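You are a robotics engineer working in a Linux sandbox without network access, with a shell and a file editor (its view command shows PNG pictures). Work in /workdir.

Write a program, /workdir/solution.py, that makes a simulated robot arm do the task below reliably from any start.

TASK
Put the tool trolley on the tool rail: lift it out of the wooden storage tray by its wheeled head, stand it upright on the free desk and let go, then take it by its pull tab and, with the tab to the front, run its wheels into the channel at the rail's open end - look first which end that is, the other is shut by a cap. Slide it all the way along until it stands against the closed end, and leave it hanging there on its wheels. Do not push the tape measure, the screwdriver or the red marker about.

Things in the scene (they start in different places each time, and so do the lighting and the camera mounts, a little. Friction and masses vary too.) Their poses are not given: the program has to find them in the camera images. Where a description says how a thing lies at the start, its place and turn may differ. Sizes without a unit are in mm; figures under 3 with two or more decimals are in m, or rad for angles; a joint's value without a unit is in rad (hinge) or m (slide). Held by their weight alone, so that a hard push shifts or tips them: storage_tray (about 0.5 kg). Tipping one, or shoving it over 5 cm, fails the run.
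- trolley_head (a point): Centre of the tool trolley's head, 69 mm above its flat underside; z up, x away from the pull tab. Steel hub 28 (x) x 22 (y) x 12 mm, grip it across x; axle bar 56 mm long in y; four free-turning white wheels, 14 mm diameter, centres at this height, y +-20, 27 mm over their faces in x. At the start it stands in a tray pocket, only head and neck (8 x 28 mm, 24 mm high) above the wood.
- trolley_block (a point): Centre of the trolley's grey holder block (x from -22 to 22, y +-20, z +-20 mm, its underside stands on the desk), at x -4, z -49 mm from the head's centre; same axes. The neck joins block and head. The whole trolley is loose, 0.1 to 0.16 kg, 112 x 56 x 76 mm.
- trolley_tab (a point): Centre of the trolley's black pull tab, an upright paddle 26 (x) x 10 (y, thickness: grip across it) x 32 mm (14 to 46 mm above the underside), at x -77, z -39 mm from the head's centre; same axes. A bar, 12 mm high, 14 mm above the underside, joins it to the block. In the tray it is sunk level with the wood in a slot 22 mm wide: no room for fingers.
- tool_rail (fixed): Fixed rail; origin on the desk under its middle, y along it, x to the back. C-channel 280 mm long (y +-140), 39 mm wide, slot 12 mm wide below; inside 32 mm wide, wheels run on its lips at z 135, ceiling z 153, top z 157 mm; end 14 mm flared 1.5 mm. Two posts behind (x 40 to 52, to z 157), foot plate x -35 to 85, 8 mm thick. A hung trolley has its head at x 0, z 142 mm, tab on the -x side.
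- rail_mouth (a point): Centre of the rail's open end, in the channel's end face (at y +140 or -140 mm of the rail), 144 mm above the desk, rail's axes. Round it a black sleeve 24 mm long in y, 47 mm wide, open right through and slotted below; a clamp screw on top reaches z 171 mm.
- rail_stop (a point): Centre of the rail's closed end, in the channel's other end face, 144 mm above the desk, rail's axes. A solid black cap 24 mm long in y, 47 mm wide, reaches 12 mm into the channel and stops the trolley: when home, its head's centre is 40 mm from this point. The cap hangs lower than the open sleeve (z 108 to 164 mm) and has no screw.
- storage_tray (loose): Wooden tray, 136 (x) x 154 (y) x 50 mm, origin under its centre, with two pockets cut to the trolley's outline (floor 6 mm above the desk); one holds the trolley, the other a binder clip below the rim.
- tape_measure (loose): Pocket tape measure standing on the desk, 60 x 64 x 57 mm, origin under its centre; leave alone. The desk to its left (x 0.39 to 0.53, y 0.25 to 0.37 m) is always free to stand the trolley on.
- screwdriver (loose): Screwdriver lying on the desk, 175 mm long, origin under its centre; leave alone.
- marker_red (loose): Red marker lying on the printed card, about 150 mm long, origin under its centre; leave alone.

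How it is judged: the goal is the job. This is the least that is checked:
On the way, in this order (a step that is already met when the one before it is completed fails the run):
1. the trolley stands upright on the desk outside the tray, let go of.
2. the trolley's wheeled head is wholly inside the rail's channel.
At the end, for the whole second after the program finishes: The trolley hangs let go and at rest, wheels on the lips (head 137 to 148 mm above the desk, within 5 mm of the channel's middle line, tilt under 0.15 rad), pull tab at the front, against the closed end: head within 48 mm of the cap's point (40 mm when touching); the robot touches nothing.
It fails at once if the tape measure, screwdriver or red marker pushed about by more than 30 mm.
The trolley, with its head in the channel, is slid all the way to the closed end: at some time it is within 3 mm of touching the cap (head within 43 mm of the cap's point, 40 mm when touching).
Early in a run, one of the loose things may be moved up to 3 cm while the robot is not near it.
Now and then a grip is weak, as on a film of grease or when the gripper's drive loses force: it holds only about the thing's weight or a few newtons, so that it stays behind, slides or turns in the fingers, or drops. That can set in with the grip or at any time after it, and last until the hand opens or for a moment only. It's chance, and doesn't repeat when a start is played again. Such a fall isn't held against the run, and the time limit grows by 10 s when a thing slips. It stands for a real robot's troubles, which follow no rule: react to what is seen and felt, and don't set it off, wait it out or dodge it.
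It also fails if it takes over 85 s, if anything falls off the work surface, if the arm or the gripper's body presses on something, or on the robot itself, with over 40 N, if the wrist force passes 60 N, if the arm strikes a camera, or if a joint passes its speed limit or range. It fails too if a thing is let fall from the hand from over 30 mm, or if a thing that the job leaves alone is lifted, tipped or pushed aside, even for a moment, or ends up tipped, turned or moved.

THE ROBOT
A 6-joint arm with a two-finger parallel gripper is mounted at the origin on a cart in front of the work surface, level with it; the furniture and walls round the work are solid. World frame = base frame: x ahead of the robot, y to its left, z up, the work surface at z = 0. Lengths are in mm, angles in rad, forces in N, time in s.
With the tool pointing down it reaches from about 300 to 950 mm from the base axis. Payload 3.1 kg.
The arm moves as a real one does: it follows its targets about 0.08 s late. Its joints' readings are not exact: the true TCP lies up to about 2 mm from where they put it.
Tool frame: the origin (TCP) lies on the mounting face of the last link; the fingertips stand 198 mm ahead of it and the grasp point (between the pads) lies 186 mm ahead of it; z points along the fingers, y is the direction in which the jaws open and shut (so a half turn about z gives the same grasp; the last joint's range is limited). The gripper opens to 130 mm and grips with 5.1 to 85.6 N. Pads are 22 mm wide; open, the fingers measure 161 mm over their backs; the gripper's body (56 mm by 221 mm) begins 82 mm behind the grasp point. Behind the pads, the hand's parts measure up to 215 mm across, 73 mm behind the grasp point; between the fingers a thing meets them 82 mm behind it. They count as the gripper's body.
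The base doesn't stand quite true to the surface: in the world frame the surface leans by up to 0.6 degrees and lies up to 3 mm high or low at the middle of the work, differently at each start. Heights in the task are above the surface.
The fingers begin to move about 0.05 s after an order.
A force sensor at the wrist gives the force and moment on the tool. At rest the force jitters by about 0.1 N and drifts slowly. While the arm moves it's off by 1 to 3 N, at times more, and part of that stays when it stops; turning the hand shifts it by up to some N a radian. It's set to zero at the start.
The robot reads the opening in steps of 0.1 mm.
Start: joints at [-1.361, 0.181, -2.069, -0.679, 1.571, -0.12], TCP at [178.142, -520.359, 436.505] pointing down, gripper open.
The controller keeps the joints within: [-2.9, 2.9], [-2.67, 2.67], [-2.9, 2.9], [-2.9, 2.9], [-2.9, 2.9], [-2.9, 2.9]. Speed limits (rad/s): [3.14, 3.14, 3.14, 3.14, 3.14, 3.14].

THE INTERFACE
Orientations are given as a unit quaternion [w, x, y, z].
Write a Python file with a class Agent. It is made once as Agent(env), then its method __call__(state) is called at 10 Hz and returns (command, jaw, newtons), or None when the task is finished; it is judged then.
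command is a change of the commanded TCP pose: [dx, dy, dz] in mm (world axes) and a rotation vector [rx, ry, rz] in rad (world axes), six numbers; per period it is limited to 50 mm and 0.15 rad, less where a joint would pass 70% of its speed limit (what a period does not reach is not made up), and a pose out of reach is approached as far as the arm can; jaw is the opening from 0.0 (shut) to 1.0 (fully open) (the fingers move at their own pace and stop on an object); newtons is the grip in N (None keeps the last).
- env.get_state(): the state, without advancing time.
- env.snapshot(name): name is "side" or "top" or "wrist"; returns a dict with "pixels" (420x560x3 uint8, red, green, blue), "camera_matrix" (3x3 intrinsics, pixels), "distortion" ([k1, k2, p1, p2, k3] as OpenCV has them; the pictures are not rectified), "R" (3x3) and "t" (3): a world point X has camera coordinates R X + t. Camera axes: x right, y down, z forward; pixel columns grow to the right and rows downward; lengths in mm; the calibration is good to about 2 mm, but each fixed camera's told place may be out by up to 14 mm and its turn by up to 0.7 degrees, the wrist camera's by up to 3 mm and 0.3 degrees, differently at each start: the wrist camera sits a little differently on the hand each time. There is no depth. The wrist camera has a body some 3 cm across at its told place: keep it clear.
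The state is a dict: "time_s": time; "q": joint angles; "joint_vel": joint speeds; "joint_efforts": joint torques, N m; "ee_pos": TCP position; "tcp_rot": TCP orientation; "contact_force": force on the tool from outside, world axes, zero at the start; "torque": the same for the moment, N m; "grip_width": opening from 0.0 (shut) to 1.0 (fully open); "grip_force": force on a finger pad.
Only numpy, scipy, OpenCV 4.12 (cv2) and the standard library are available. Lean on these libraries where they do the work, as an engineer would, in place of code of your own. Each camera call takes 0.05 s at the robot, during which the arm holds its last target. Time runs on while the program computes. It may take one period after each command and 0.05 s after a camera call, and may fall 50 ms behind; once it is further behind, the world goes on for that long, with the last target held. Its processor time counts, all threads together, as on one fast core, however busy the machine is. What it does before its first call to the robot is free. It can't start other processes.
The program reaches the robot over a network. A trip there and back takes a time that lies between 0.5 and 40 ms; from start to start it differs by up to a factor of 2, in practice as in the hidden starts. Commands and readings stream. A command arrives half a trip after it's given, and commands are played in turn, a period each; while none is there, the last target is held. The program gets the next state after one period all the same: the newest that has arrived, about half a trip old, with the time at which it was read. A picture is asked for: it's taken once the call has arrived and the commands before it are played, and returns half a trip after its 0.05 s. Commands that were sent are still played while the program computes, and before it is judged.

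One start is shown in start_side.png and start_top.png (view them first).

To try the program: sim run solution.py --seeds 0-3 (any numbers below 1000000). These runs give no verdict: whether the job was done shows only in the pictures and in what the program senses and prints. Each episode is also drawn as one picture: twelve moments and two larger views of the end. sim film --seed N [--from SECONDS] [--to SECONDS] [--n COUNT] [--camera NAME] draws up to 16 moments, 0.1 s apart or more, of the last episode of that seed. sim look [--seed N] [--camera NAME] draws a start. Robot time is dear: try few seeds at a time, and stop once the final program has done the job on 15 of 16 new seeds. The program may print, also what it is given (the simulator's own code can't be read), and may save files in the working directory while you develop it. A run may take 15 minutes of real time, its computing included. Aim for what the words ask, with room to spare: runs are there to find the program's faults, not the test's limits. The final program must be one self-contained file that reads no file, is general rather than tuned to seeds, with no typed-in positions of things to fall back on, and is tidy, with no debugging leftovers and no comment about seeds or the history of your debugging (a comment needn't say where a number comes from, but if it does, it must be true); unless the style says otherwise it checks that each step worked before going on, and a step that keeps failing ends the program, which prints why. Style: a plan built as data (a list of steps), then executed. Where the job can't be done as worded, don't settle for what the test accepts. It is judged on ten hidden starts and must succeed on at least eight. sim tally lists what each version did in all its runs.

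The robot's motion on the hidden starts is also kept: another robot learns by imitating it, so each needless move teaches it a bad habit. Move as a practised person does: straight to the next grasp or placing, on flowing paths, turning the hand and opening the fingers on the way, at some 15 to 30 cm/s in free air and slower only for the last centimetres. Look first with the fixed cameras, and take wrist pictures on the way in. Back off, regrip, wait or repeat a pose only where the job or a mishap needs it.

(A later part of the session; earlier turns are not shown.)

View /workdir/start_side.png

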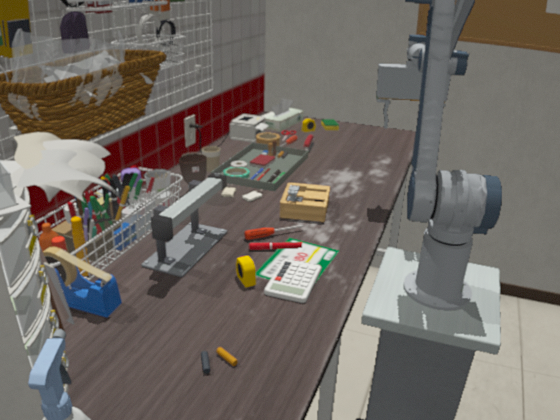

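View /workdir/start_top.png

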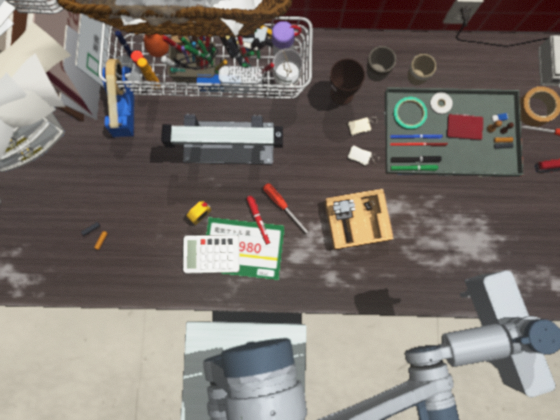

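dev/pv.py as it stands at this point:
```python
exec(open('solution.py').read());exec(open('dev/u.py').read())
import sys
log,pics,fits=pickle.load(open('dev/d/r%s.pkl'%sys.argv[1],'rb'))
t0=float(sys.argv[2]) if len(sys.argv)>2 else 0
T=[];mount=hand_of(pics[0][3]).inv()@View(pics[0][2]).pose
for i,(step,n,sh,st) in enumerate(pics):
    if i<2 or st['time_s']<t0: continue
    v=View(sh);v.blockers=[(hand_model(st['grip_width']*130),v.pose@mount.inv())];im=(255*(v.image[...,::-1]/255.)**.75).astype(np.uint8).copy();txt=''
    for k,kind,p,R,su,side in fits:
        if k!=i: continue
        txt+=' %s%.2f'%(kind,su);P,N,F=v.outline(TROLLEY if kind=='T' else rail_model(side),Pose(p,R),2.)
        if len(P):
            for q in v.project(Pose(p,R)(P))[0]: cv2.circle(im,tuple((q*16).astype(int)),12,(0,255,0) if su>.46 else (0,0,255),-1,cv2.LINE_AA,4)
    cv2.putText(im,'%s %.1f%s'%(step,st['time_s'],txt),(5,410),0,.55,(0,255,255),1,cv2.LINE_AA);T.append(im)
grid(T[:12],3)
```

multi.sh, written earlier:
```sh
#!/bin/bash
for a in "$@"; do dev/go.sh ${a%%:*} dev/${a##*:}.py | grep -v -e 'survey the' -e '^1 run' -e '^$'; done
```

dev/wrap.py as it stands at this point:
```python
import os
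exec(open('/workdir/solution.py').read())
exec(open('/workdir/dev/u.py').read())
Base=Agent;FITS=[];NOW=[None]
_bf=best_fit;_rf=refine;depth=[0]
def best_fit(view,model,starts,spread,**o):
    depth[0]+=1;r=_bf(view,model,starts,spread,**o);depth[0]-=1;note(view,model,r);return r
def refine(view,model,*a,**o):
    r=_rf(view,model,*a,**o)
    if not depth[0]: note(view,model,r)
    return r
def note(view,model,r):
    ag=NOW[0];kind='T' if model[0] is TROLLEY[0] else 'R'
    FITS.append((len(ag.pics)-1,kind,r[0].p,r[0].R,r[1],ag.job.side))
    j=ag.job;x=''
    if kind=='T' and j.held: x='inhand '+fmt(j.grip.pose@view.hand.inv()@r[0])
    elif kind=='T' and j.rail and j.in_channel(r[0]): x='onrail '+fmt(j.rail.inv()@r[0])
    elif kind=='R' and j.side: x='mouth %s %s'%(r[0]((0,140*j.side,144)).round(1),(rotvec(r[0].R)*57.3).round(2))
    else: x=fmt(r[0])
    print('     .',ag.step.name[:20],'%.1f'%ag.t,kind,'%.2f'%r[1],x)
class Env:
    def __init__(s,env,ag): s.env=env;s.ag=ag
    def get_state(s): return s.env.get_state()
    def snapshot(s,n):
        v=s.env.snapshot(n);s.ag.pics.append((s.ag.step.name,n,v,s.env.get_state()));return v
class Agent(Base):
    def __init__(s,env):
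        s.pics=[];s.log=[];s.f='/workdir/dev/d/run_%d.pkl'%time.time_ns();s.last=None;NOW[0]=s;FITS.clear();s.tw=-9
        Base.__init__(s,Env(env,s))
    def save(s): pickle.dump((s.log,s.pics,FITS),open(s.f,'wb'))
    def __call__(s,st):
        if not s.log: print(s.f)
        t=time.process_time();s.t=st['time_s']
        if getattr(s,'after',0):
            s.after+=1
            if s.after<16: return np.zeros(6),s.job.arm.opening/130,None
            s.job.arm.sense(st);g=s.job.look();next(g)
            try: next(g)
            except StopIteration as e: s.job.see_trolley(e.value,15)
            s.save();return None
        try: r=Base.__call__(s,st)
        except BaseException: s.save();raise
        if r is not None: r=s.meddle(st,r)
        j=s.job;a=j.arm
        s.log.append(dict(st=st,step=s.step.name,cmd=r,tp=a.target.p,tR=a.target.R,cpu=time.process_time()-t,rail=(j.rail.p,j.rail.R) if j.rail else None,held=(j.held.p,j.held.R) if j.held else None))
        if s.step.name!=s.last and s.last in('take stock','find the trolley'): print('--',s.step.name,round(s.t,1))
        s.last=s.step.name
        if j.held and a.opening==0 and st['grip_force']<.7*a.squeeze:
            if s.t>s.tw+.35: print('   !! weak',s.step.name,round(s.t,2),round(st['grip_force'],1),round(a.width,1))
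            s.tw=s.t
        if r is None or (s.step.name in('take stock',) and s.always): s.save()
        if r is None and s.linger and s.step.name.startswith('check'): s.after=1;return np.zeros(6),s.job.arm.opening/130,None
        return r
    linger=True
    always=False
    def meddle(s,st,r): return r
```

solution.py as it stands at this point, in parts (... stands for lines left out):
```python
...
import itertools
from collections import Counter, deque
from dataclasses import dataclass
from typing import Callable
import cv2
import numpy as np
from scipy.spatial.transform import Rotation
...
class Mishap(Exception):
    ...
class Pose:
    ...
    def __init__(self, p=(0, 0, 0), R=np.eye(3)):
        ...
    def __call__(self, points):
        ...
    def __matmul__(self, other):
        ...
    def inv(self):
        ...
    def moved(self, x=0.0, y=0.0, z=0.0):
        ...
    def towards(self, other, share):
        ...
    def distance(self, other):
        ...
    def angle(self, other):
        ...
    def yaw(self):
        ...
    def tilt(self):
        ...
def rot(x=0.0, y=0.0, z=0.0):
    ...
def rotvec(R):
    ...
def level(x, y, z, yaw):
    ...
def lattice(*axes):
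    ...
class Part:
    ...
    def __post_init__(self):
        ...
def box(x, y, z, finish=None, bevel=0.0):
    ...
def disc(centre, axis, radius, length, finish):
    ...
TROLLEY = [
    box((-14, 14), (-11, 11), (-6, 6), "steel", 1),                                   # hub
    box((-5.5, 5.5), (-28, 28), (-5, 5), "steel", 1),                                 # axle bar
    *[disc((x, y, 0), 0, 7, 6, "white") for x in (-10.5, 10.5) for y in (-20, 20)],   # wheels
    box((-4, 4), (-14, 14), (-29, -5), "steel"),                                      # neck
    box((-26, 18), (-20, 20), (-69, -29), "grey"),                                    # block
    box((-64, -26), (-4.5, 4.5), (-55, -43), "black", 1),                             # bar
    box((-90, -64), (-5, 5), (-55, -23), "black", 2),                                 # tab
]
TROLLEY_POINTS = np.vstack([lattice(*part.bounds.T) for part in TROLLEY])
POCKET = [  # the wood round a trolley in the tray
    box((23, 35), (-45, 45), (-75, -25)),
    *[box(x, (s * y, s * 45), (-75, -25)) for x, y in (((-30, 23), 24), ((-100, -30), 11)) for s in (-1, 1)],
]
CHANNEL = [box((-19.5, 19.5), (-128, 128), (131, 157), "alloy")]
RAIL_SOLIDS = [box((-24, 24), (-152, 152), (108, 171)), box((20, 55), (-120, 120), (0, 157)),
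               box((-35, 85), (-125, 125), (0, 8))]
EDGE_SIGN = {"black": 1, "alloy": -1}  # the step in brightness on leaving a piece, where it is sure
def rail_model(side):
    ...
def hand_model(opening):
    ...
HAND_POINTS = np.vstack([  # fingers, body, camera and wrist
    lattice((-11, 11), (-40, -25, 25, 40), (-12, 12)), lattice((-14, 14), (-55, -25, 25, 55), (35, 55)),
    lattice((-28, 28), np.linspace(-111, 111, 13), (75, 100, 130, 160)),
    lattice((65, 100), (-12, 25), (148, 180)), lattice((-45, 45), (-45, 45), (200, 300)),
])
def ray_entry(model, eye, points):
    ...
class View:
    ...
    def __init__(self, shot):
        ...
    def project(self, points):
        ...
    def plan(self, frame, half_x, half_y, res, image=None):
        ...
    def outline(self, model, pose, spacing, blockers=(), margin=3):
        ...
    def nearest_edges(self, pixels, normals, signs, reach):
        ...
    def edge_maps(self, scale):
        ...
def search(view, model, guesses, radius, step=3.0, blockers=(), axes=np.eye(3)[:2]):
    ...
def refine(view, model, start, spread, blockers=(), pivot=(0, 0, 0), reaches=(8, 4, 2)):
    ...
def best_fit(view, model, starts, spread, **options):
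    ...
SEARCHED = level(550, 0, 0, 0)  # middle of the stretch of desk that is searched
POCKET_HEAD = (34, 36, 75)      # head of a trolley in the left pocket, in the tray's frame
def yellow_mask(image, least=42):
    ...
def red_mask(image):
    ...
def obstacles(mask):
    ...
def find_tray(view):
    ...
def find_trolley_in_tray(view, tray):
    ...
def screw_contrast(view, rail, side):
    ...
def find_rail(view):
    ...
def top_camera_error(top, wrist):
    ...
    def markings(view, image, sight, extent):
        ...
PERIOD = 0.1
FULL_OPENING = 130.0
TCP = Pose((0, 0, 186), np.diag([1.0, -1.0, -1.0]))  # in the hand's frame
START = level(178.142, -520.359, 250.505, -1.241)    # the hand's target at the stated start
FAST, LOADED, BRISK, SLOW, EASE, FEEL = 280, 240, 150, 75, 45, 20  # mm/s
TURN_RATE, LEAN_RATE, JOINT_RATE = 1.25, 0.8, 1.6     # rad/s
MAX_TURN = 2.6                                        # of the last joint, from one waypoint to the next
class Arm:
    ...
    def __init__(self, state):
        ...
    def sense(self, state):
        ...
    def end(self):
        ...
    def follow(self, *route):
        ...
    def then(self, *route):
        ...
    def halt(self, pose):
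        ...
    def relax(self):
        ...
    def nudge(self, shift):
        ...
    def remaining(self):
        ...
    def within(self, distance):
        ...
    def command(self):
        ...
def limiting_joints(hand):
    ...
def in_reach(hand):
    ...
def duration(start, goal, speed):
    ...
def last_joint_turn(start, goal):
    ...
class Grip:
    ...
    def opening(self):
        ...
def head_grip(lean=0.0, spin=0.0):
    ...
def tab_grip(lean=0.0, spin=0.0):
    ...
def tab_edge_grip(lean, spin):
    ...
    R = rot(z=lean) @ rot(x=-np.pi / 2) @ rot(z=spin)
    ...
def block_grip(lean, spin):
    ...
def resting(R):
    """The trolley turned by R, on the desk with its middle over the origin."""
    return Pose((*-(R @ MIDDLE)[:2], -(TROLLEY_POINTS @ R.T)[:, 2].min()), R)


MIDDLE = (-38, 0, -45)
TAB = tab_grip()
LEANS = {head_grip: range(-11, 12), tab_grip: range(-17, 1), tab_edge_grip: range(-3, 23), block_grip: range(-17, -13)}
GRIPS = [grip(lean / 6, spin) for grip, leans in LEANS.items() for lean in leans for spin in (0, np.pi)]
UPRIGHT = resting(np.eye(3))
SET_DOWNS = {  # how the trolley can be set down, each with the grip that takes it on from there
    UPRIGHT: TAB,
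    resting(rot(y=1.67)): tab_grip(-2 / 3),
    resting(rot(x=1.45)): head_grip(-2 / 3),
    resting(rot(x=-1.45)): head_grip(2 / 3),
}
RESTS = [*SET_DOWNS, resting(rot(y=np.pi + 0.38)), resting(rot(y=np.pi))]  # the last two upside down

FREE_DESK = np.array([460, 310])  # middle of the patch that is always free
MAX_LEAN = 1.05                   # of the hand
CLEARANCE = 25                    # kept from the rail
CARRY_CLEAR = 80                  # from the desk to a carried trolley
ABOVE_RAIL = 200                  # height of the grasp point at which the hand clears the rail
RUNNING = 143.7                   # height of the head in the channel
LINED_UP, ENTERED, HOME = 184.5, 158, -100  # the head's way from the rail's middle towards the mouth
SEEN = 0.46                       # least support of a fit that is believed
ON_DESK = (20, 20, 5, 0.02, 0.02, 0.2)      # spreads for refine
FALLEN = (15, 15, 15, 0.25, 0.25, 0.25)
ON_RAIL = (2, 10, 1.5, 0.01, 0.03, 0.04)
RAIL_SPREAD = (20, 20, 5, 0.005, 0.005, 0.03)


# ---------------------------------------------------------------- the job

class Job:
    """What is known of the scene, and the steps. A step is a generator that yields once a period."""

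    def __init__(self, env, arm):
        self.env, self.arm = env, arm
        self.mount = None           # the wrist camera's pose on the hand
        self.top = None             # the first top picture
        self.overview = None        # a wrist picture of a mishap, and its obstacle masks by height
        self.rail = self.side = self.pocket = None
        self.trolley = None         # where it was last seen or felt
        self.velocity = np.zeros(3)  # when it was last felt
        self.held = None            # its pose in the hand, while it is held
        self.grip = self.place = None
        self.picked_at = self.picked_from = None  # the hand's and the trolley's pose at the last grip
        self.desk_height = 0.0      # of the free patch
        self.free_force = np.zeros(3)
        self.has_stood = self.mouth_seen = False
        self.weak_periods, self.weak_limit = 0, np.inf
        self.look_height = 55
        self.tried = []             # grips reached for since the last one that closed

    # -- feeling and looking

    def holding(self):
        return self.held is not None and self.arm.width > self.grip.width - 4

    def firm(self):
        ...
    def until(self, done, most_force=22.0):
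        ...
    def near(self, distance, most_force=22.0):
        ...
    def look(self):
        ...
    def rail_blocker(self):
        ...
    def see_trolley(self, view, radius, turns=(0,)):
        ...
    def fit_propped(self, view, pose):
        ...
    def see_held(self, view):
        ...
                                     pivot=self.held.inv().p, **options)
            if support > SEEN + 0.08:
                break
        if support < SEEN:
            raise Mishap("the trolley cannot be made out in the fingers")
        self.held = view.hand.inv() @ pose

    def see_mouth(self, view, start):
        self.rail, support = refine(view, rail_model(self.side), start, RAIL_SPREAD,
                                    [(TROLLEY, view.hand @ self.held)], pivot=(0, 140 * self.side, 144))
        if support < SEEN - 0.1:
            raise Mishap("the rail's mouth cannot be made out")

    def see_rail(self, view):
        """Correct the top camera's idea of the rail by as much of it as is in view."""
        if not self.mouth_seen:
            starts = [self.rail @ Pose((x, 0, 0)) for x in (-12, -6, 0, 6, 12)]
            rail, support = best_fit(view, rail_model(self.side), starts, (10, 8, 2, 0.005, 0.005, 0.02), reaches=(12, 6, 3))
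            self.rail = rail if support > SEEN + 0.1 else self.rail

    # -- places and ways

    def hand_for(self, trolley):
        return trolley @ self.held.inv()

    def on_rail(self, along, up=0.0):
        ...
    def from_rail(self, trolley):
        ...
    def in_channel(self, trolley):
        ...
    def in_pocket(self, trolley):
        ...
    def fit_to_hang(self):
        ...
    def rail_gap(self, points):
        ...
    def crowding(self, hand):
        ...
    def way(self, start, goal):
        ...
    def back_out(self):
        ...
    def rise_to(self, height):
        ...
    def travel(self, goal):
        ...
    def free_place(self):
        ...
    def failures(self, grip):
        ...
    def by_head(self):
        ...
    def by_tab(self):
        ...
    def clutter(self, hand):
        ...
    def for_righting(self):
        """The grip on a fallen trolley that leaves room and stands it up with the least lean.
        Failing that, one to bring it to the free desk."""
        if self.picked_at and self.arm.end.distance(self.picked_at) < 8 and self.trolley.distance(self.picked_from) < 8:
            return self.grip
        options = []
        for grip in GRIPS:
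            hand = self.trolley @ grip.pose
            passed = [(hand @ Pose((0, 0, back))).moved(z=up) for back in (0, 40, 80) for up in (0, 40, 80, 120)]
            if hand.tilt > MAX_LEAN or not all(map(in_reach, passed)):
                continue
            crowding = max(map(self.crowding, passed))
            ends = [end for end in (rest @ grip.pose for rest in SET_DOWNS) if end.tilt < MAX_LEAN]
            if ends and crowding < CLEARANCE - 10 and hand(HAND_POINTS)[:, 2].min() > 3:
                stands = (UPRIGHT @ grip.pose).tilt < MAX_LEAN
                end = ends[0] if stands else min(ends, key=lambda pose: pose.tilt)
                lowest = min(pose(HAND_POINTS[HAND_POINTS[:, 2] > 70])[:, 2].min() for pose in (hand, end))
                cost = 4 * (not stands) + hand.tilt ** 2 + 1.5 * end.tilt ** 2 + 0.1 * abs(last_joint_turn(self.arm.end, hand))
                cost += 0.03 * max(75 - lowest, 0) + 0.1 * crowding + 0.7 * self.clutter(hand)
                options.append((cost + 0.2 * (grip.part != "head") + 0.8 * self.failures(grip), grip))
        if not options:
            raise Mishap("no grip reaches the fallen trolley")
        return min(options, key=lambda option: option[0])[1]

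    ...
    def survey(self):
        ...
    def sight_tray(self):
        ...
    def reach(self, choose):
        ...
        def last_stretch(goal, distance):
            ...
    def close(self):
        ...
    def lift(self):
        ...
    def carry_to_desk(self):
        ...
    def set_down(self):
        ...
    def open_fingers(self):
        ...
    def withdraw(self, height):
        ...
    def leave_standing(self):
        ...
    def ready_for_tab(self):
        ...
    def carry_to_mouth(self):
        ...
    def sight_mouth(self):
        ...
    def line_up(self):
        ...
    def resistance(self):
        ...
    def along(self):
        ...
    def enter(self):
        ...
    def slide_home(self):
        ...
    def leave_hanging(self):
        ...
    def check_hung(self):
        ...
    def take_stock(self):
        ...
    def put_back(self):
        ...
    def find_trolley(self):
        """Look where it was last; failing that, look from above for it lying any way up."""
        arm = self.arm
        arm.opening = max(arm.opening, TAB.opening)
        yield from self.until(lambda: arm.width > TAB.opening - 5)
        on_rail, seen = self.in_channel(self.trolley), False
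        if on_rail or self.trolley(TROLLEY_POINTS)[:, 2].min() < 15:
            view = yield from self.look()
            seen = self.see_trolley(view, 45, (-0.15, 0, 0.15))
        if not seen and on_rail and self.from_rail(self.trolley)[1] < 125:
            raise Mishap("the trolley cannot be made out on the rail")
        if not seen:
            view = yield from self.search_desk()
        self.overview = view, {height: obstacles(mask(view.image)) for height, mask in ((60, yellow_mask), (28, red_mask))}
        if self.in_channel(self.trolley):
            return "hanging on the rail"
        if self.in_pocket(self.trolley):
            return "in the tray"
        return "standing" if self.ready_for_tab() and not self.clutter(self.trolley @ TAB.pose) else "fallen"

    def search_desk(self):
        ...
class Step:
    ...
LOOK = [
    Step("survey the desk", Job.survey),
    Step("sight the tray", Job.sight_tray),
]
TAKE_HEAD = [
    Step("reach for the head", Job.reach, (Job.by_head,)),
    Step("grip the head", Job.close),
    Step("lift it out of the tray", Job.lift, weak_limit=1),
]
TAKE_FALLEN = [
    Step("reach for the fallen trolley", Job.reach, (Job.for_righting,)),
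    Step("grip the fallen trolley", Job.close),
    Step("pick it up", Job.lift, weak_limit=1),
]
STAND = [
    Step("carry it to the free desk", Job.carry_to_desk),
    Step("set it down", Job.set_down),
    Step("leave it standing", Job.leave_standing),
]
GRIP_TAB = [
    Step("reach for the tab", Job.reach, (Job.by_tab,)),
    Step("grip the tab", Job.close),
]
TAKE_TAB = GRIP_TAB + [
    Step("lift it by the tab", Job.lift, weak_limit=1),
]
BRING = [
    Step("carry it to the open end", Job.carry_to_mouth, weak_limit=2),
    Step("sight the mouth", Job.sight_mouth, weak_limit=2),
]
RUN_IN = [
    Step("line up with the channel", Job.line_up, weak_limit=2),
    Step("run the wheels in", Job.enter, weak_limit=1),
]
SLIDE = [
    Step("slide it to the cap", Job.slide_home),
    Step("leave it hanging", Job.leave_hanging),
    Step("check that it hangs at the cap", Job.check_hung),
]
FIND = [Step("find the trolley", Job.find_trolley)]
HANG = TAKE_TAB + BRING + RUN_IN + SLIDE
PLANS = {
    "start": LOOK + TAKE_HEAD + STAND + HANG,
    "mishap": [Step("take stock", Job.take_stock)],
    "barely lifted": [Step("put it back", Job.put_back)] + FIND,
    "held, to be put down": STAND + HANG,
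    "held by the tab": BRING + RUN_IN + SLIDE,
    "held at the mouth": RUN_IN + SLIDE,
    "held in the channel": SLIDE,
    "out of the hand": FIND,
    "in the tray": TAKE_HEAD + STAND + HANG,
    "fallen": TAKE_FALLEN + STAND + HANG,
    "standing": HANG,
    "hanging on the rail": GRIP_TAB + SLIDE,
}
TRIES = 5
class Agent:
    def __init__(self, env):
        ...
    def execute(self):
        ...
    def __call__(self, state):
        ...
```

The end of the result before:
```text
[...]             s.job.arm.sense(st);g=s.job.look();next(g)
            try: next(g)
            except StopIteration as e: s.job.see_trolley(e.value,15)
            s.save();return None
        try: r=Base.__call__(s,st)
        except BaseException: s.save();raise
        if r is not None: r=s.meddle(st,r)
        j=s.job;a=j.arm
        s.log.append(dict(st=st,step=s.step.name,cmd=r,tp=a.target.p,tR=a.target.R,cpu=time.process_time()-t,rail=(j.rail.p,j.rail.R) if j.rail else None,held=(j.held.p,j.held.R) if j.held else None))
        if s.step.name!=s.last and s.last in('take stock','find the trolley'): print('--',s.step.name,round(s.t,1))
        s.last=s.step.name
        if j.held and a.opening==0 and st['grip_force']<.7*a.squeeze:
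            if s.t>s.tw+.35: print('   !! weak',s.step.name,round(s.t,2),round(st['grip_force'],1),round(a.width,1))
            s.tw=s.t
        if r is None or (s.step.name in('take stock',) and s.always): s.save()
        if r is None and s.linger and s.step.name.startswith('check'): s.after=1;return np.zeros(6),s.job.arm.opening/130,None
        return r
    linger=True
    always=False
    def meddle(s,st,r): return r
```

```bash
cd /workdir && cat dev/mk.py; tail -5 dev/mB.py; dev/multi.sh 1:mB | grep -v -E '^\s+\. '; python3 dev/pv.py 26 17; python3 -m pyflakes solution.py 2>&1 | head; awk 'length>120' solution.py | wc -l
```

```text
import sys
# mk.py name step delay mode   (mode: weak | drop | weakdrop | blip:N)
name,step,delay,mode=sys.argv[1:5]
open('dev/%s.py'%name,'w').write(f'''exec(open('/workdir/dev/wrap.py').read())
def meddle(s,st,r):
    c,jaw,n=r;s.always=True
    if not hasattr(s,'t0') and s.step.name.startswith({step!r}): s.t0=s.t+{delay};s.over=False
    if hasattr(s,'t0') and not s.over and s.t>=s.t0:
        mode={mode!r};dt=s.t-s.t0
        if jaw>0: s.over=True
        elif mode=='weak': n=5.1
        elif mode.startswith('blip'): n=5.1 if dt<float(mode[5:]) else n
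        elif mode.startswith('drop'):
            k=float(mode[5:] or 0);n=5.1
            if k<=dt<k+.15: jaw=(s.job.grip.width+3)/130
    return c,jaw,n
Agent.meddle=meddle
''')
        elif mode.startswith('drop'):
            k=float(mode[5:] or 0);n=5.1
            if k<=dt<k+.15: jaw=(s.job.grip.width+3)/130
    return c,jaw,n
Agent.meddle=meddle
seed 1: ran (29.65 s, 2.23 s of it while the program computed)
  peaks (forces smoothed over 0.04 s; joint_speed as a share of its limit): {'wrist_N': 19.36, 'joint_speed': 0.4}
  printed:
       !! weak carry it to the free desk 5.35 0.0 28.4
    'carry it to the free desk' failed: the trolley has left the fingers.
    -- find the trolley 6.0
    -- reach for the fallen trolley 7.6
    The trolley hangs against the closed end.
seed 1 drawn, picture: /workdir/pics/film_58_1.png
3
```

View /workdir/pics/film_58_1.png

View /workdir/dev/T.png

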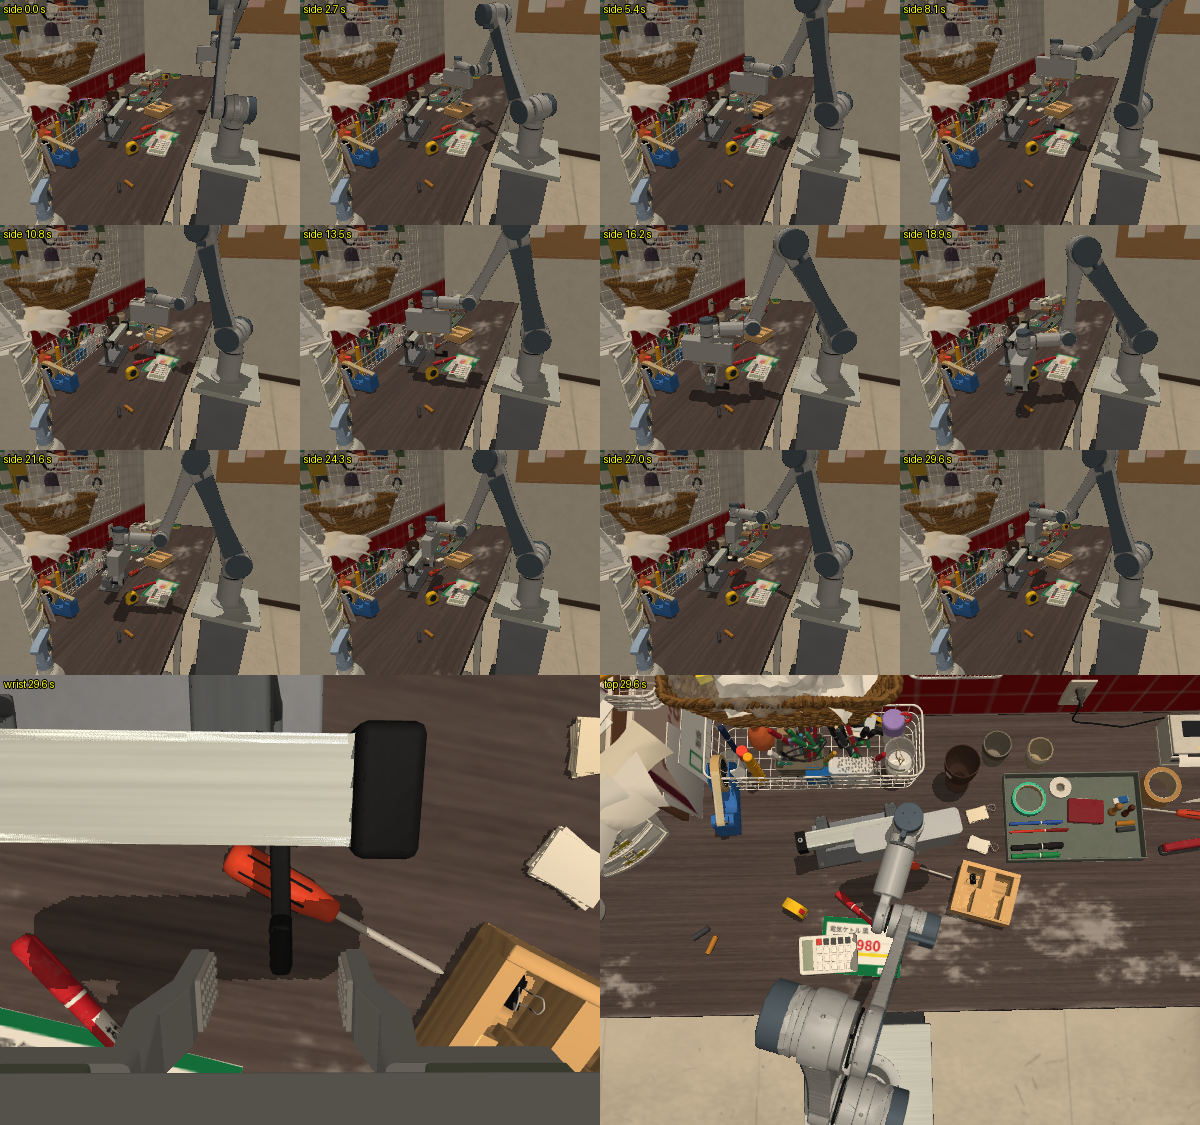

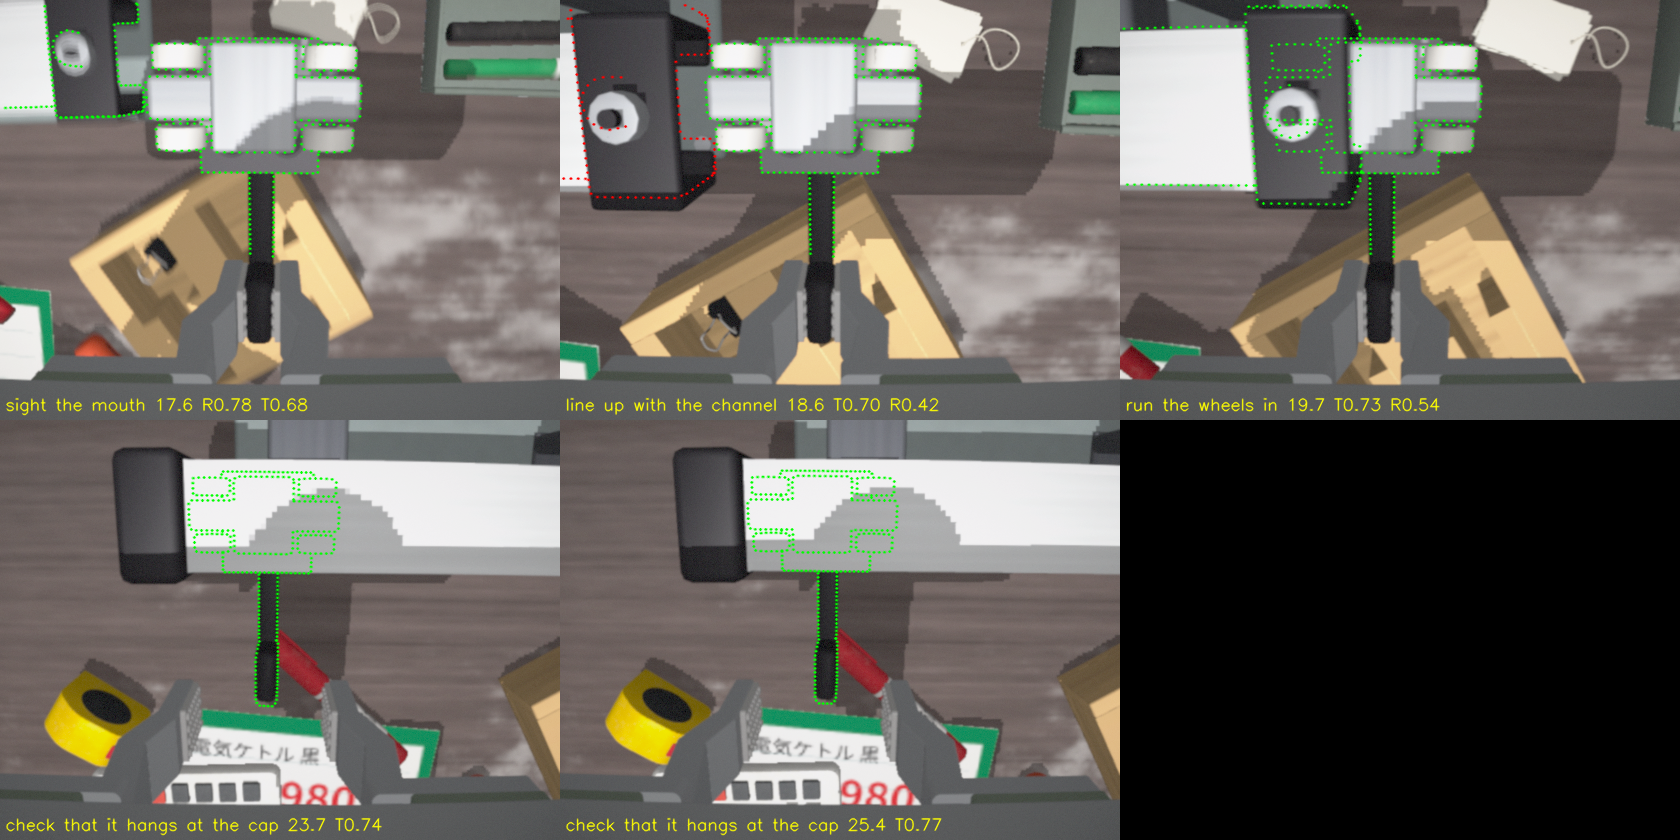

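```bash
cd /workdir && cat dev/u.py | head -30; cat dev/pv.py; ls -t dev/d/*.pkl | head -40 | tr '\n' ' '
cat > dev/t_lineup.py <<'P'
import sys
exec(open('/workdir/solution.py').read())
exec(open('/workdir/dev/u.py').read())
for seed in sys.argv[1:]:
    try: log,pics,F=pickle.load(open('/workdir/dev/d/r%s.pkl'%seed,'rb'))
    except Exception as e: continue
    out=[]
    for i,k,p,R,sup,side in F:
        if k=='R' and side and pics[i][1]=='wrist':
            out.append('%s %.2f %s %s'%(pics[i][0][:5],sup,Pose(p,R)((0,140*side,144)).round(1),(rotvec(R)*57.3).round(1)))
    print(seed,' | '.join(out))
P
python3 dev/t_lineup.py 20 21 22 23 24 25 26 27 28 29 30 31 101 165 144 105 1
```

```text
import pickle,time
np.set_printoptions(precision=2,suppress=True,linewidth=200)
def hand_of(st): return Pose(st['ee_pos'],Rotation.from_quat(st['tcp_rot'],scalar_first=True).as_matrix())@Pose((0,0,186),np.diag([1.,-1,-1]))
def draw(v,model,pose,blockers=(),size=640,crop=None,gam=.7):
    P,N,F=v.outline(model,pose,1.,blockers)
    if not len(P): return cv2.resize(v.image[...,::-1],(size,size))
    px,_=v.project(pose(P))
    c=(px.min(0)+px.max(0))/2;h=(px.max(0)-px.min(0)).max()/2+15
    if crop: c=np.array([280,210]);h=280
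    k=size/2/h;M=np.array([[k,0,size/2-k*c[0]],[0,k,size/2-k*c[1]]])
    im=cv2.warpAffine(v.image[...,::-1],M,(size,size),flags=cv2.INTER_CUBIC);im=(255*(im/255.)**gam).astype(np.uint8)
    g,w=v.nearest_edges(px,N,F,2)
    for p,gg,ww in zip(px,g,w):
        q=M@[*p,1];cv2.circle(im,tuple((q*16).round().astype(int)),14,(0,255,0) if ww>.25 and abs(gg)<1 else (0,0,255),-1,cv2.LINE_AA,4)
    return im
def grid(T,n=3,f='dev/T.png'):
    T=list(T)
    while len(T)%n:T.append(T[0]*0)
    cv2.imwrite(f,np.vstack([np.hstack(T[i:i+n]) for i in range(0,len(T),n)]))
def fmt(p): return '%s %s'%(p.p.round(2),(rotvec(p.R)*57.3).round(2))
exec(open('solution.py').read());exec(open('dev/u.py').read())
import sys
log,pics,fits=pickle.load(open('dev/d/r%s.pkl'%sys.argv[1],'rb'))
t0=float(sys.argv[2]) if len(sys.argv)>2 else 0
T=[];mount=hand_of(pics[0][3]).inv()@View(pics[0][2]).pose
for i,(step,n,sh,st) in enumerate(pics):
    if i<2 or st['time_s']<t0: continue
    v=View(sh);v.blockers=[(hand_model(st['grip_width']*130),v.pose@mount.inv())];im=(255*(v.image[...,::-1]/255.)**.75).astype(np.uint8).copy();txt=''
    for k,kind,p,R,su,side in fits:
        if k!=i: continue
        txt+=' %s%.2f'%(kind,su);P,N,F=v.outline(TROLLEY if kind=='T' else rail_model(side),Pose(p,R),2.)
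        if len(P):
            for q in v.project(Pose(p,R)(P))[0]: cv2.circle(im,tuple((q*16).astype(int)),12,(0,255,0) if su>.46 else (0,0,255),-1,cv2.LINE_AA,4)
    cv2.putText(im,'%s %.1f%s'%(step,st['time_s'],txt),(5,410),0,.55,(0,255,255),1,cv2.LINE_AA);T.append(im)
grid(T[:12],3)
dev/d/r1.pkl dev/d/r105.pkl dev/d/r144.pkl dev/d/r165.pkl dev/d/r101.pkl dev/d/r26.pkl dev/d/r30.pkl dev/d/r31.pkl dev/d/r29.pkl dev/d/r28.pkl dev/d/r27.pkl dev/d/r25.pkl dev/d/r24.pkl dev/d/r23.pkl dev/d/r20.pkl dev/d/r22.pkl dev/d/r21.pkl dev/d/r11.pkl dev/d/r10.pkl dev/d/r9.pkl dev/d/r3.pkl dev/d/r4.pkl dev/d/r7.pkl dev/d/r8.pkl dev/d/r6.pkl dev/d/r5.pkl dev/d/r2.pkl dev/d/r0.pkl dev/d/p1.pkl dev/d/s15.pkl dev/d/s14.pkl dev/d/s13.pkl dev/d/s12.pkl dev/d/s11.pkl dev/d/s10.pkl dev/d/s9.pkl dev/d/s8.pkl dev/d/s7.pkl dev/d/s6.pkl dev/d/s5.pkl 20 sight 0.82 [635.9 -20.6 145.1] [ 0.  -0.   6.1] | line  0.84 [636.1 -20.8 145. ] [-0. -0.  6.] | run t 0.89 [636.2 -20.9 145. ] [ 0. -0.  6.]
21 sight 0.87 [ 560.5 -142.3  144.4] [-0.   0.  -5.3] | line  0.86 [ 560.4 -142.4  144.4] [-0.   0.  -5.5] | run t 0.88 [ 560.6 -142.5  144.7] [-0.   0.1 -5.4]
22 sight 0.91 [ 639.6 -146.7  139.8] [ 0.  -0.   3.7] | line  0.83 [ 639.4 -146.8  139.5] [ 0.  -0.   3.9] | run t 0.85 [ 639.6 -147.   139.8] [ 0.1 -0.   3.8]
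23 sight 0.88 [532.9 289.9 145.3] [-0.  -0.1 -7.1] | line  0.69 [533.  289.8 145.5] [-0.1  0.  -7.5] | run t 0.63 [532.9 289.9 144.8] [-0.1 -0.  -6.5]
24 sight 0.77 [556.5 206.6 144.9] [ 0.  -0.  -7.9] | line  0.79 [556.4 206.3 145.2] [ 0.1 -0.1 -7.8] | line  0.77 [556.4 206.4 145.4] [ 0.1 -0.  -7.8] | run t 0.97 [556.1 206.2 145.3] [ 0.1 -0.1 -7.6]
25 sight 0.89 [571.8 180.3 141.2] [-0.   0.   3.7] | line  0.89 [571.6 179.9 141.3] [0.  0.  3.7] | run t 0.88 [571.6 179.9 141.7] [0.  0.1 3.6]
26 sight 0.78 [ 580.1 -201.5  140.4] [-0.  -0.   0.9] | line  0.42 [ 579.9 -202.4  141.1] [0.  0.  0.5] | run t 0.54 [ 577.3 -201.7  139.1] [0.1 0.  0.4]
27 sight 0.89 [542.4 -28.9 144.3] [ 0.  -0.1 -1.8] | line  0.84 [542.4 -29.1 144.6] [ 0.1 -0.1 -1.8] | run t 0.86 [542.5 -29.1 144.8] [ 0.2 -0.1 -2. ]
28 sight 0.80 [561.5 130.6 144.9] [ -0.   -0.1 -10.3] | line  0.71 [561.3 130.5 144.9] [  0.   -0.  -10.6] | run t 0.65 [561.3 130.6 144.1] [ 0.  -0.1 -9.1]
29 sight 0.71 [ 588.8 -115.   144.6] [-0.  -0.  -8.5] | line  0.80 [ 587.1 -115.5  145.4] [-0.1 -0.  -8.5] | run t 0.75 [ 587.2 -115.4  145.4] [-0.  -0.  -8.6]
30 sight 0.70 [547.9  33.2 140.6] [-0.  -0.1 11.2] | line  0.80 [547.2  34.8 140.2] [-0.  -0.1 11.3] | run t 0.75 [547.3  34.1 140.8] [-0.1 -0.1 11.3]
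31 sight 0.80 [546.6 209.7 145.5] [-0.  -0.1 -0.7] | line  0.90 [546.7 209.6 145.3] [ 0.  -0.1 -0.6] | run t 0.93 [546.7 209.6 145.5] [-0.  -0.1 -0.5]
101 sight 0.74 [567.2  37.3 142.1] [ 0.  -0.   6.3] | line  0.78 [567.3  37.3 142.1] [-0.  -0.1  6.3] | run t 0.90 [567.5  37.2 142.1] [ 0.  -0.1  6.1]
165 sight 0.92 [ 513.8 -144.9  140.9] [  0.   -0.1 -10.4] | line  0.87 [ 513.8 -144.8  140.7] [ -0.   -0.  -10.4] | run t 0.91 [ 513.9 -145.   141. ] [  0.   -0.  -10.4]
144 sight 0.77 [521.2  76.  143.3] [ 0.  -0.  -0.8] | line  0.90 [521.   75.9 143.1] [ 0.1 -0.1 -0.7] | run t 0.94 [521.   75.8 143.2] [ 0.  -0.  -0.7]
105 sight 0.75 [642.3 280.4 143. ] [-0.   0.  -0.3] | line  0.91 [640.9 280.5 143.8] [0.  0.  0.7] | run t 0.97 [640.9 280.5 144.3] [0.1 0.1 0.6]
1 find  0.00 [581.9 143.9 144. ] [ 0.  -0.  11.5] | sight 0.80 [589.6 151.8 141.4] [-0.   0.1 10.9] | line  0.89 [589.6 151.4 141.2] [ 0.1  0.1 10.8] | run t 0.96 [589.6 151.3 141.5] [ 0.1  0.2 10.6]
```

```bash
cd /workdir && cat > dev/t_ms.py <<'P'
import sys
exec(open('/workdir/solution.py').read())
exec(open('/workdir/dev/u.py').read())
for seed in sys.argv[1:]:
    log,pics,F=pickle.load(open('/workdir/dev/d/r%s.pkl'%seed,'rb'))
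    mount=hand_of(pics[0][3]).inv()@View(pics[0][2]).pose
    out=[];prev=None
    for i,k,p,R,sup,side in F:
        if k=='R' and side and pics[i][1]=='wrist' and pics[i][0][:4] in('sigh','line','run '):
            v=View(pics[i][2]);st=pics[i][3];v.blockers=[(hand_model(st['grip_width']*130),v.pose@mount.inv())]
            T=[Pose(f[2],f[3]) for f in F if f[0]==i and f[1]=='T']
            if not T: continue
            start=prev or Pose(p,R)
            t=time.process_time()
            r,s=best_fit(v,rail_model(side),[start.moved(*start.R[:,0]*x) for x in (0,-5,5)],RAIL_SPREAD,blockers=[(TROLLEY,T[0])],pivot=(0,140*side,144))
            out.append('%s %.2f>%.2f %s %.0fms'%(pics[i][0][:4],sup,s,(r((0,140*side,144))-Pose(p,R)((0,140*side,144))).round(1),1e3*(time.process_time()-t)))
            prev=level(*r.p,r.yaw)
    print(seed,' | '.join(out))
P
python3 dev/t_ms.py 20 21 22 23 24 25 26 27 28 29 30 31 101 165 144 105 1
```

```text
20 sigh 0.82>0.83 [-0.   0.  -0.1] 80ms | line 0.84>0.84 [-0. -0.  0.] 71ms | run  0.89>0.87 [0. 0. 0.] 70ms
21 sigh 0.87>0.87 [-0. -0.  0.] 86ms | line 0.86>0.85 [-0.  0. -0.] 74ms | run  0.88>0.88 [ 0.  0. -0.] 72ms
22 sigh 0.91>0.90 [-0.   0.2 -0.4] 67ms | line 0.83>0.83 [-0.  0. -0.] 70ms | run  0.85>0.85 [ 0. -0. -0.] 68ms
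23 sigh 0.88>0.89 [-0.   0.   0.1] 70ms | line 0.69>0.69 [-0.  0.  0.] 74ms | run  0.63>0.62 [-0.  0.  0.] 70ms
24 sigh 0.77>0.76 [-0. -0. -0.] 70ms | line 0.79>0.79 [-0.  0. -0.] 72ms | line 0.77>0.76 [0. 0. 0.] 73ms | run  0.97>0.96 [-0. -0. -0.] 68ms
25 sigh 0.89>0.89 [-0.  -0.  -0.1] 71ms | line 0.89>0.89 [ 0. -0. -0.] 76ms | run  0.88>0.88 [ 0. -0. -0.] 77ms
26 sigh 0.78>0.76 [-0.   0.2 -0.4] 71ms | line 0.42>0.75 [-3.4 -0.1  0.2] 78ms | run  0.54>0.73 [-0.8 -0.6  2.3] 79ms
27 sigh 0.89>0.87 [-0.  -0.   0.1] 77ms | line 0.84>0.85 [-0.  0. -0.] 74ms | run  0.86>0.84 [ 0. -0.  0.] 71ms
28 sigh 0.80>0.82 [-0.   0.   0.1] 72ms | line 0.71>0.70 [0. 0. 0.] 73ms | run  0.65>0.64 [ 0.  -0.  -0.1] 77ms
29 sigh 0.71>0.71 [-0.  0. -0.] 76ms | line 0.80>0.80 [ 0. -0.  0.] 88ms | run  0.75>0.75 [-0.  0. -0.] 72ms
30 sigh 0.70>0.73 [ 0.  -0.  -0.1] 72ms | line 0.80>0.80 [-0.  0.  0.] 77ms | run  0.75>0.75 [-0.  0.  0.] 70ms
31 sigh 0.80>0.81 [0.  0.  0.1] 87ms | line 0.90>0.90 [0. 0. 0.] 71ms | run  0.93>0.93 [-0. -0. -0.] 69ms
101 sigh 0.74>0.73 [-0.  -0.   0.1] 71ms | line 0.78>0.78 [-0.  0. -0.] 73ms | run  0.90>0.90 [-0.  0. -0.] 69ms
165 sigh 0.92>0.92 [ 0.   0.1 -0.2] 71ms | line 0.87>0.87 [ 0. -0.  0.] 74ms | run  0.91>0.90 [-0.  0.  0.] 69ms
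144 sigh 0.77>0.77 [ 0. -0. -0.] 71ms | line 0.90>0.90 [-0. -0. -0.] 72ms | run  0.94>0.94 [-0. -0. -0.] 71ms
105 sigh 0.75>0.73 [ 0.   0.  -0.1] 70ms | line 0.91>0.91 [-0.  0.  0.] 73ms | run  0.97>0.95 [ 0. -0. -0.] 71ms
1 sigh 0.80>0.82 [ 0.  0. -0.] 70ms | line 0.89>0.89 [-0. -0. -0.] 71ms | run  0.96>0.94 [ 0. -0. -0.] 70ms
```

```bash
cd /workdir && python3 - <<'P'
s=open('solution.py').read()
old=s[s.index("    def see_mouth(self"):s.index("    def see_rail(self")]
new='''    def see_mouth(self, view, start):
        """Fit the rail's open end; after a poor fit, also from starts ahead of it and behind it."""
        for shifts in ((0,), (-8, -4, 0, 4, 8)):
            starts = [start @ Pose((x, 0, 0)) for x in shifts]
            rail, support = best_fit(view, rail_model(self.side), starts, RAIL_SPREAD,
                                     blockers=[(TROLLEY, view.hand @ self.held)], pivot=(0, 140 * self.side, 144))
            if support > SEEN + 0.15:
                break
        if support < SEEN - 0.1:
            raise Mishap("the rail's mouth cannot be made out")
        self.rail = rail

'''
s=s.replace(old,new)
s=s.replace('''            rail, support = best_fit(view, rail_model(self.side), starts, (10, 8, 2, 0.005, 0.005, 0.02), reaches=(12, 6, 3))
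''','''            rail, support = best_fit(view, rail_model(self.side), starts, (10, 8, 2, 0.005, 0.005, 0.02),
                                     reaches=(12, 6, 3))
''')
s=s.replace('''                cost = 4 * (not stands) + hand.tilt ** 2 + 1.5 * end.tilt ** 2 + 0.1 * abs(last_joint_turn(self.arm.end, hand))
                cost += 0.03 * max(75 - lowest, 0) + 0.1 * crowding + 0.7 * self.clutter(hand)
''','''                cost = 4 * (not stands) + hand.tilt ** 2 + 1.5 * end.tilt ** 2
                cost += 0.1 * abs(last_joint_turn(self.arm.end, hand))
                cost += 0.03 * max(75 - lowest, 0) + 0.1 * crowding + 0.7 * self.clutter(hand)
''')
s=s.replace('''        self.overview = view, {height: obstacles(mask(view.image)) for height, mask in ((60, yellow_mask), (28, red_mask))}
''','''        self.overview = view, {60: obstacles(yellow_mask(view.image)), 28: obstacles(red_mask(view.image))}
''')
old=s[s.index("        self.mount = None  "):s.index("    # -- feeling and looking")]
new='''        self.mount = None             # the wrist camera's pose on the hand
        self.top = None               # the first top picture
        self.overview = None          # a wrist picture of a mishap, and its obstacle masks by height
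        self.rail = self.side = None  # the rail's pose, and the sign of its open end's y
        self.pocket = None            # the trolley's pose in the tray
        self.trolley = None           # where it was last seen or felt
        self.velocity = np.zeros(3)   # when it was last felt
        self.held = None              # its pose in the hand, while it is held
        self.grip = None
        self.tried = []               # grips reached for since the last one that closed
        self.picked_at = None         # the hand's pose at the last grip
        self.picked_from = None       # and the trolley's
        self.place = None             # where it is to be set down
        self.desk_height = 0.0        # of the free patch
        self.free_force = np.zeros(3)
        self.has_stood = self.mouth_seen = False
        self.weak_periods, self.weak_limit = 0, np.inf
        self.look_height = 55         # above the channel, for sighting the mouth

'''
s=s.replace(old,new)
open('solution.py','w').write(s)
import ast,re
t=ast.parse(s)
names=set()
for n in ast.walk(t):
    if isinstance(n,(ast.FunctionDef,ast.ClassDef)): names.add(n.name)
    if isinstance(n,ast.Name) and isinstance(n.ctx,ast.Store): names.add(n.id)
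    if isinstance(n,ast.Attribute) and isinstance(n.ctx,ast.Store): names.add(n.attr)
print([n for n in names if len(re.findall(r'\b%s\b'%n,s))<2])
P
awk 'length>120' solution.py; grep -n "self.step\|\.step\b" solution.py
cat > dev/mG.py <<'P'
exec(open('/workdir/dev/wrap.py').read())
_fr=find_rail
def find_rail(v):
    r,s=_fr(v);return r,-s
P
dev/multi.sh 26:wrap 25:mG
```

```text
['__post_init__', '__matmul__', 'Agent']
1249:            step = self.step = steps.popleft()
seed 26: ran (26.84 s, 0.07 s of it while the program computed)
  peaks (forces smoothed over 0.04 s; joint_speed as a share of its limit): {'wrist_N': 11.07, 'joint_speed': 0.44}
  printed:
         . sight the tray 1.8 T 0.52 [ 488.21 -247.84   73.4 ] [ 0.11 -0.07 31.69]
         . reach for the head 3.3 T 0.84 [ 486.78 -251.16   73.2 ] [ 0.38 -0.17 31.44]
         . set it down 9.1 T 0.66 inhand [ 1.08  1.1  -0.02] [ 0.5   0.58 -0.54]
         . reach for the tab 12.7 T 0.82 [496.52 308.62  64.41] [0.08 0.14 0.86]
         . lift it by the tab 14.3 T 0.67 inhand [-0.13  0.4  -0.54] [-0.19  0.5  -0.33]
         . sight the mouth 17.7 R 0.78 mouth [ 580.1 -201.5  140.4] [-0.02 -0.    0.87]
         . sight the mouth 17.7 T 0.68 inhand [-0.12  0.4  -0.64] [-0.08  0.44 -0.44]
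         . line up with the cha 18.7 T 0.70 inhand [-0.15  0.46 -0.67] [-0.19  0.49 -0.37]
         . line up with the cha 18.7 R 0.42 mouth [ 579.9 -202.4  141.1] [0.03 0.01 0.49]
         . line up with the cha 18.7 R 0.75 mouth [ 576.5 -202.5  141.3] [0.03 0.04 0.5 ]
         . run the wheels in 20.1 T 0.78 inhand [-0.18  0.44 -0.6 ] [-0.24  0.4  -0.36]
         . run the wheels in 20.1 R 0.73 mouth [ 576.6 -202.4  141.6] [0.04 0.09 0.61]
         . check that it hangs  23.9 T 0.80 onrail [  0.32  99.99 144.13] [-0.4  -0.73 -1.15]
    The trolley hangs against the closed end.
         . check that it hangs  25.4 T 0.83 onrail [  0.04 100.03 143.86] [-0.53 -1.4  -1.23]
seed 26 drawn, picture: /workdir/pics/film_59_26.png
seed 25: ran (24.98 s, 0.68 s of it while the program computed)
  peaks (forces smoothed over 0.04 s; joint_speed as a share of its limit): {'wrist_N': 22.24, 'joint_speed': 0.39}
  printed:
         . sight the tray 1.6 T 0.87 [ 439.2  -306.15   73.59] [ 0.25  0.27 13.03]
         . reach for the head 2.2 T 0.86 [ 438.78 -306.1    72.66] [ 0.24  0.87 13.25]
         . set it down 7.2 T 0.86 inhand [2.34 0.   2.05] [0.3  0.61 0.46]
         . reach for the tab 10.5 T 0.80 [498.75 312.4   65.66] [0.27 0.66 4.4 ]
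         . lift it by the tab 12.2 T 0.60 inhand [-0.54  1.62  0.39] [-0.1   1.23 -0.42]
         . sight the mouth 15.2 R 0.54 mouth [588.1 -99.5 144.7] [-0.01  0.03  4.26]
         . sight the mouth 15.2 R 0.54 mouth [588.1 -99.5 144.7] [-0.01  0.03  4.26]
         . sight the mouth 15.2 T 0.70 inhand [-0.64  1.57 -0.13] [ 0.24  0.95 -0.85]
         . line up with the cha 16.3 T 0.67 inhand [-0.74  1.59  0.06] [ 0.47  0.82 -0.67]
         . line up with the cha 16.3 R 0.36 mouth [586.9 -97.3 139.8] [0.01 0.03 3.52]
         . line up with the cha 16.3 R 0.36 mouth [586.9 -97.3 139.8] [0.01 0.03 3.52]
    'run the wheels in' failed: the head has caught on the mouth.
         . take stock 17.5 T 0.70 inhand [-0.71  0.87  0.22] [ 0.64  0.92 -1.08]
    -- line up with the channel 17.5
         . line up with the cha 18.2 T 0.69 inhand [-0.7   1.58  0.06] [ 0.41  0.9  -0.72]
         . line up with the cha 18.2 R 0.45 mouth [586.9 -97.3 139.7] [0.   0.01 3.52]
         . line up with the cha 18.2 R 0.45 mouth [586.9 -97.3 139.7] [0.   0.01 3.52]
    'run the wheels in' failed: the head has caught on the mouth.
         . take stock 19.4 T 0.68 inhand [-0.72  0.92 -0.05] [ 0.53  0.88 -1.11]
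    -- line up with the channel 19.4
         . line up with the cha 19.9 T 0.68 inhand [-0.75  1.46  0.14] [ 0.49  0.83 -0.78]
         . line up with the cha 19.9 R 0.46 mouth [586.9 -97.4 139.8] [-0.    0.01  3.47]
         . line up with the cha 19.9 R 0.46 mouth [586.9 -97.4 139.8] [-0.    0.01  3.47]
    'run the wheels in' failed: the head has caught on the mouth.
         . take stock 20.9 T 0.71 inhand [-0.71  0.72 -0.16] [ 0.63  1.03 -1.2 ]
    -- line up with the channel 20.9
         . line up with the cha 21.5 T 0.70 inhand [-0.71  1.59  0.04] [ 0.37  0.89 -0.77]
         . line up with the cha 21.5 R 0.47 mouth [587.  -97.4 139.7] [0.   0.   3.45]
         . line up with the cha 21.5 R 0.47 mouth [587.  -97.4 139.7] [0.   0.   3.45]
    'run the wheels in' failed: the head has caught on the mouth.
         . take stock 22.6 T 0.69 inhand [-0.73  0.79 -0.06] [ 0.59  0.87 -1.18]
    -- line up with the channel 22.6
         . line up with the cha 23.1 T 0.69 inhand [-0.72  1.44  0.16] [ 0.47  0.89 -0.81]
         . line up with the cha 23.1 R 0.44 mouth [587.  -97.4 139.8] [0.   0.01 3.47]
         . line up with the cha 23.1 R 0.44 mouth [587.  -97.4 139.8] [0.   0.01 3.47]
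    Giving up: 'run the wheels in' has failed 5 times; the head has caught on the mouth.
seed 25 drawn, picture: /workdir/pics/film_60_25.png
```

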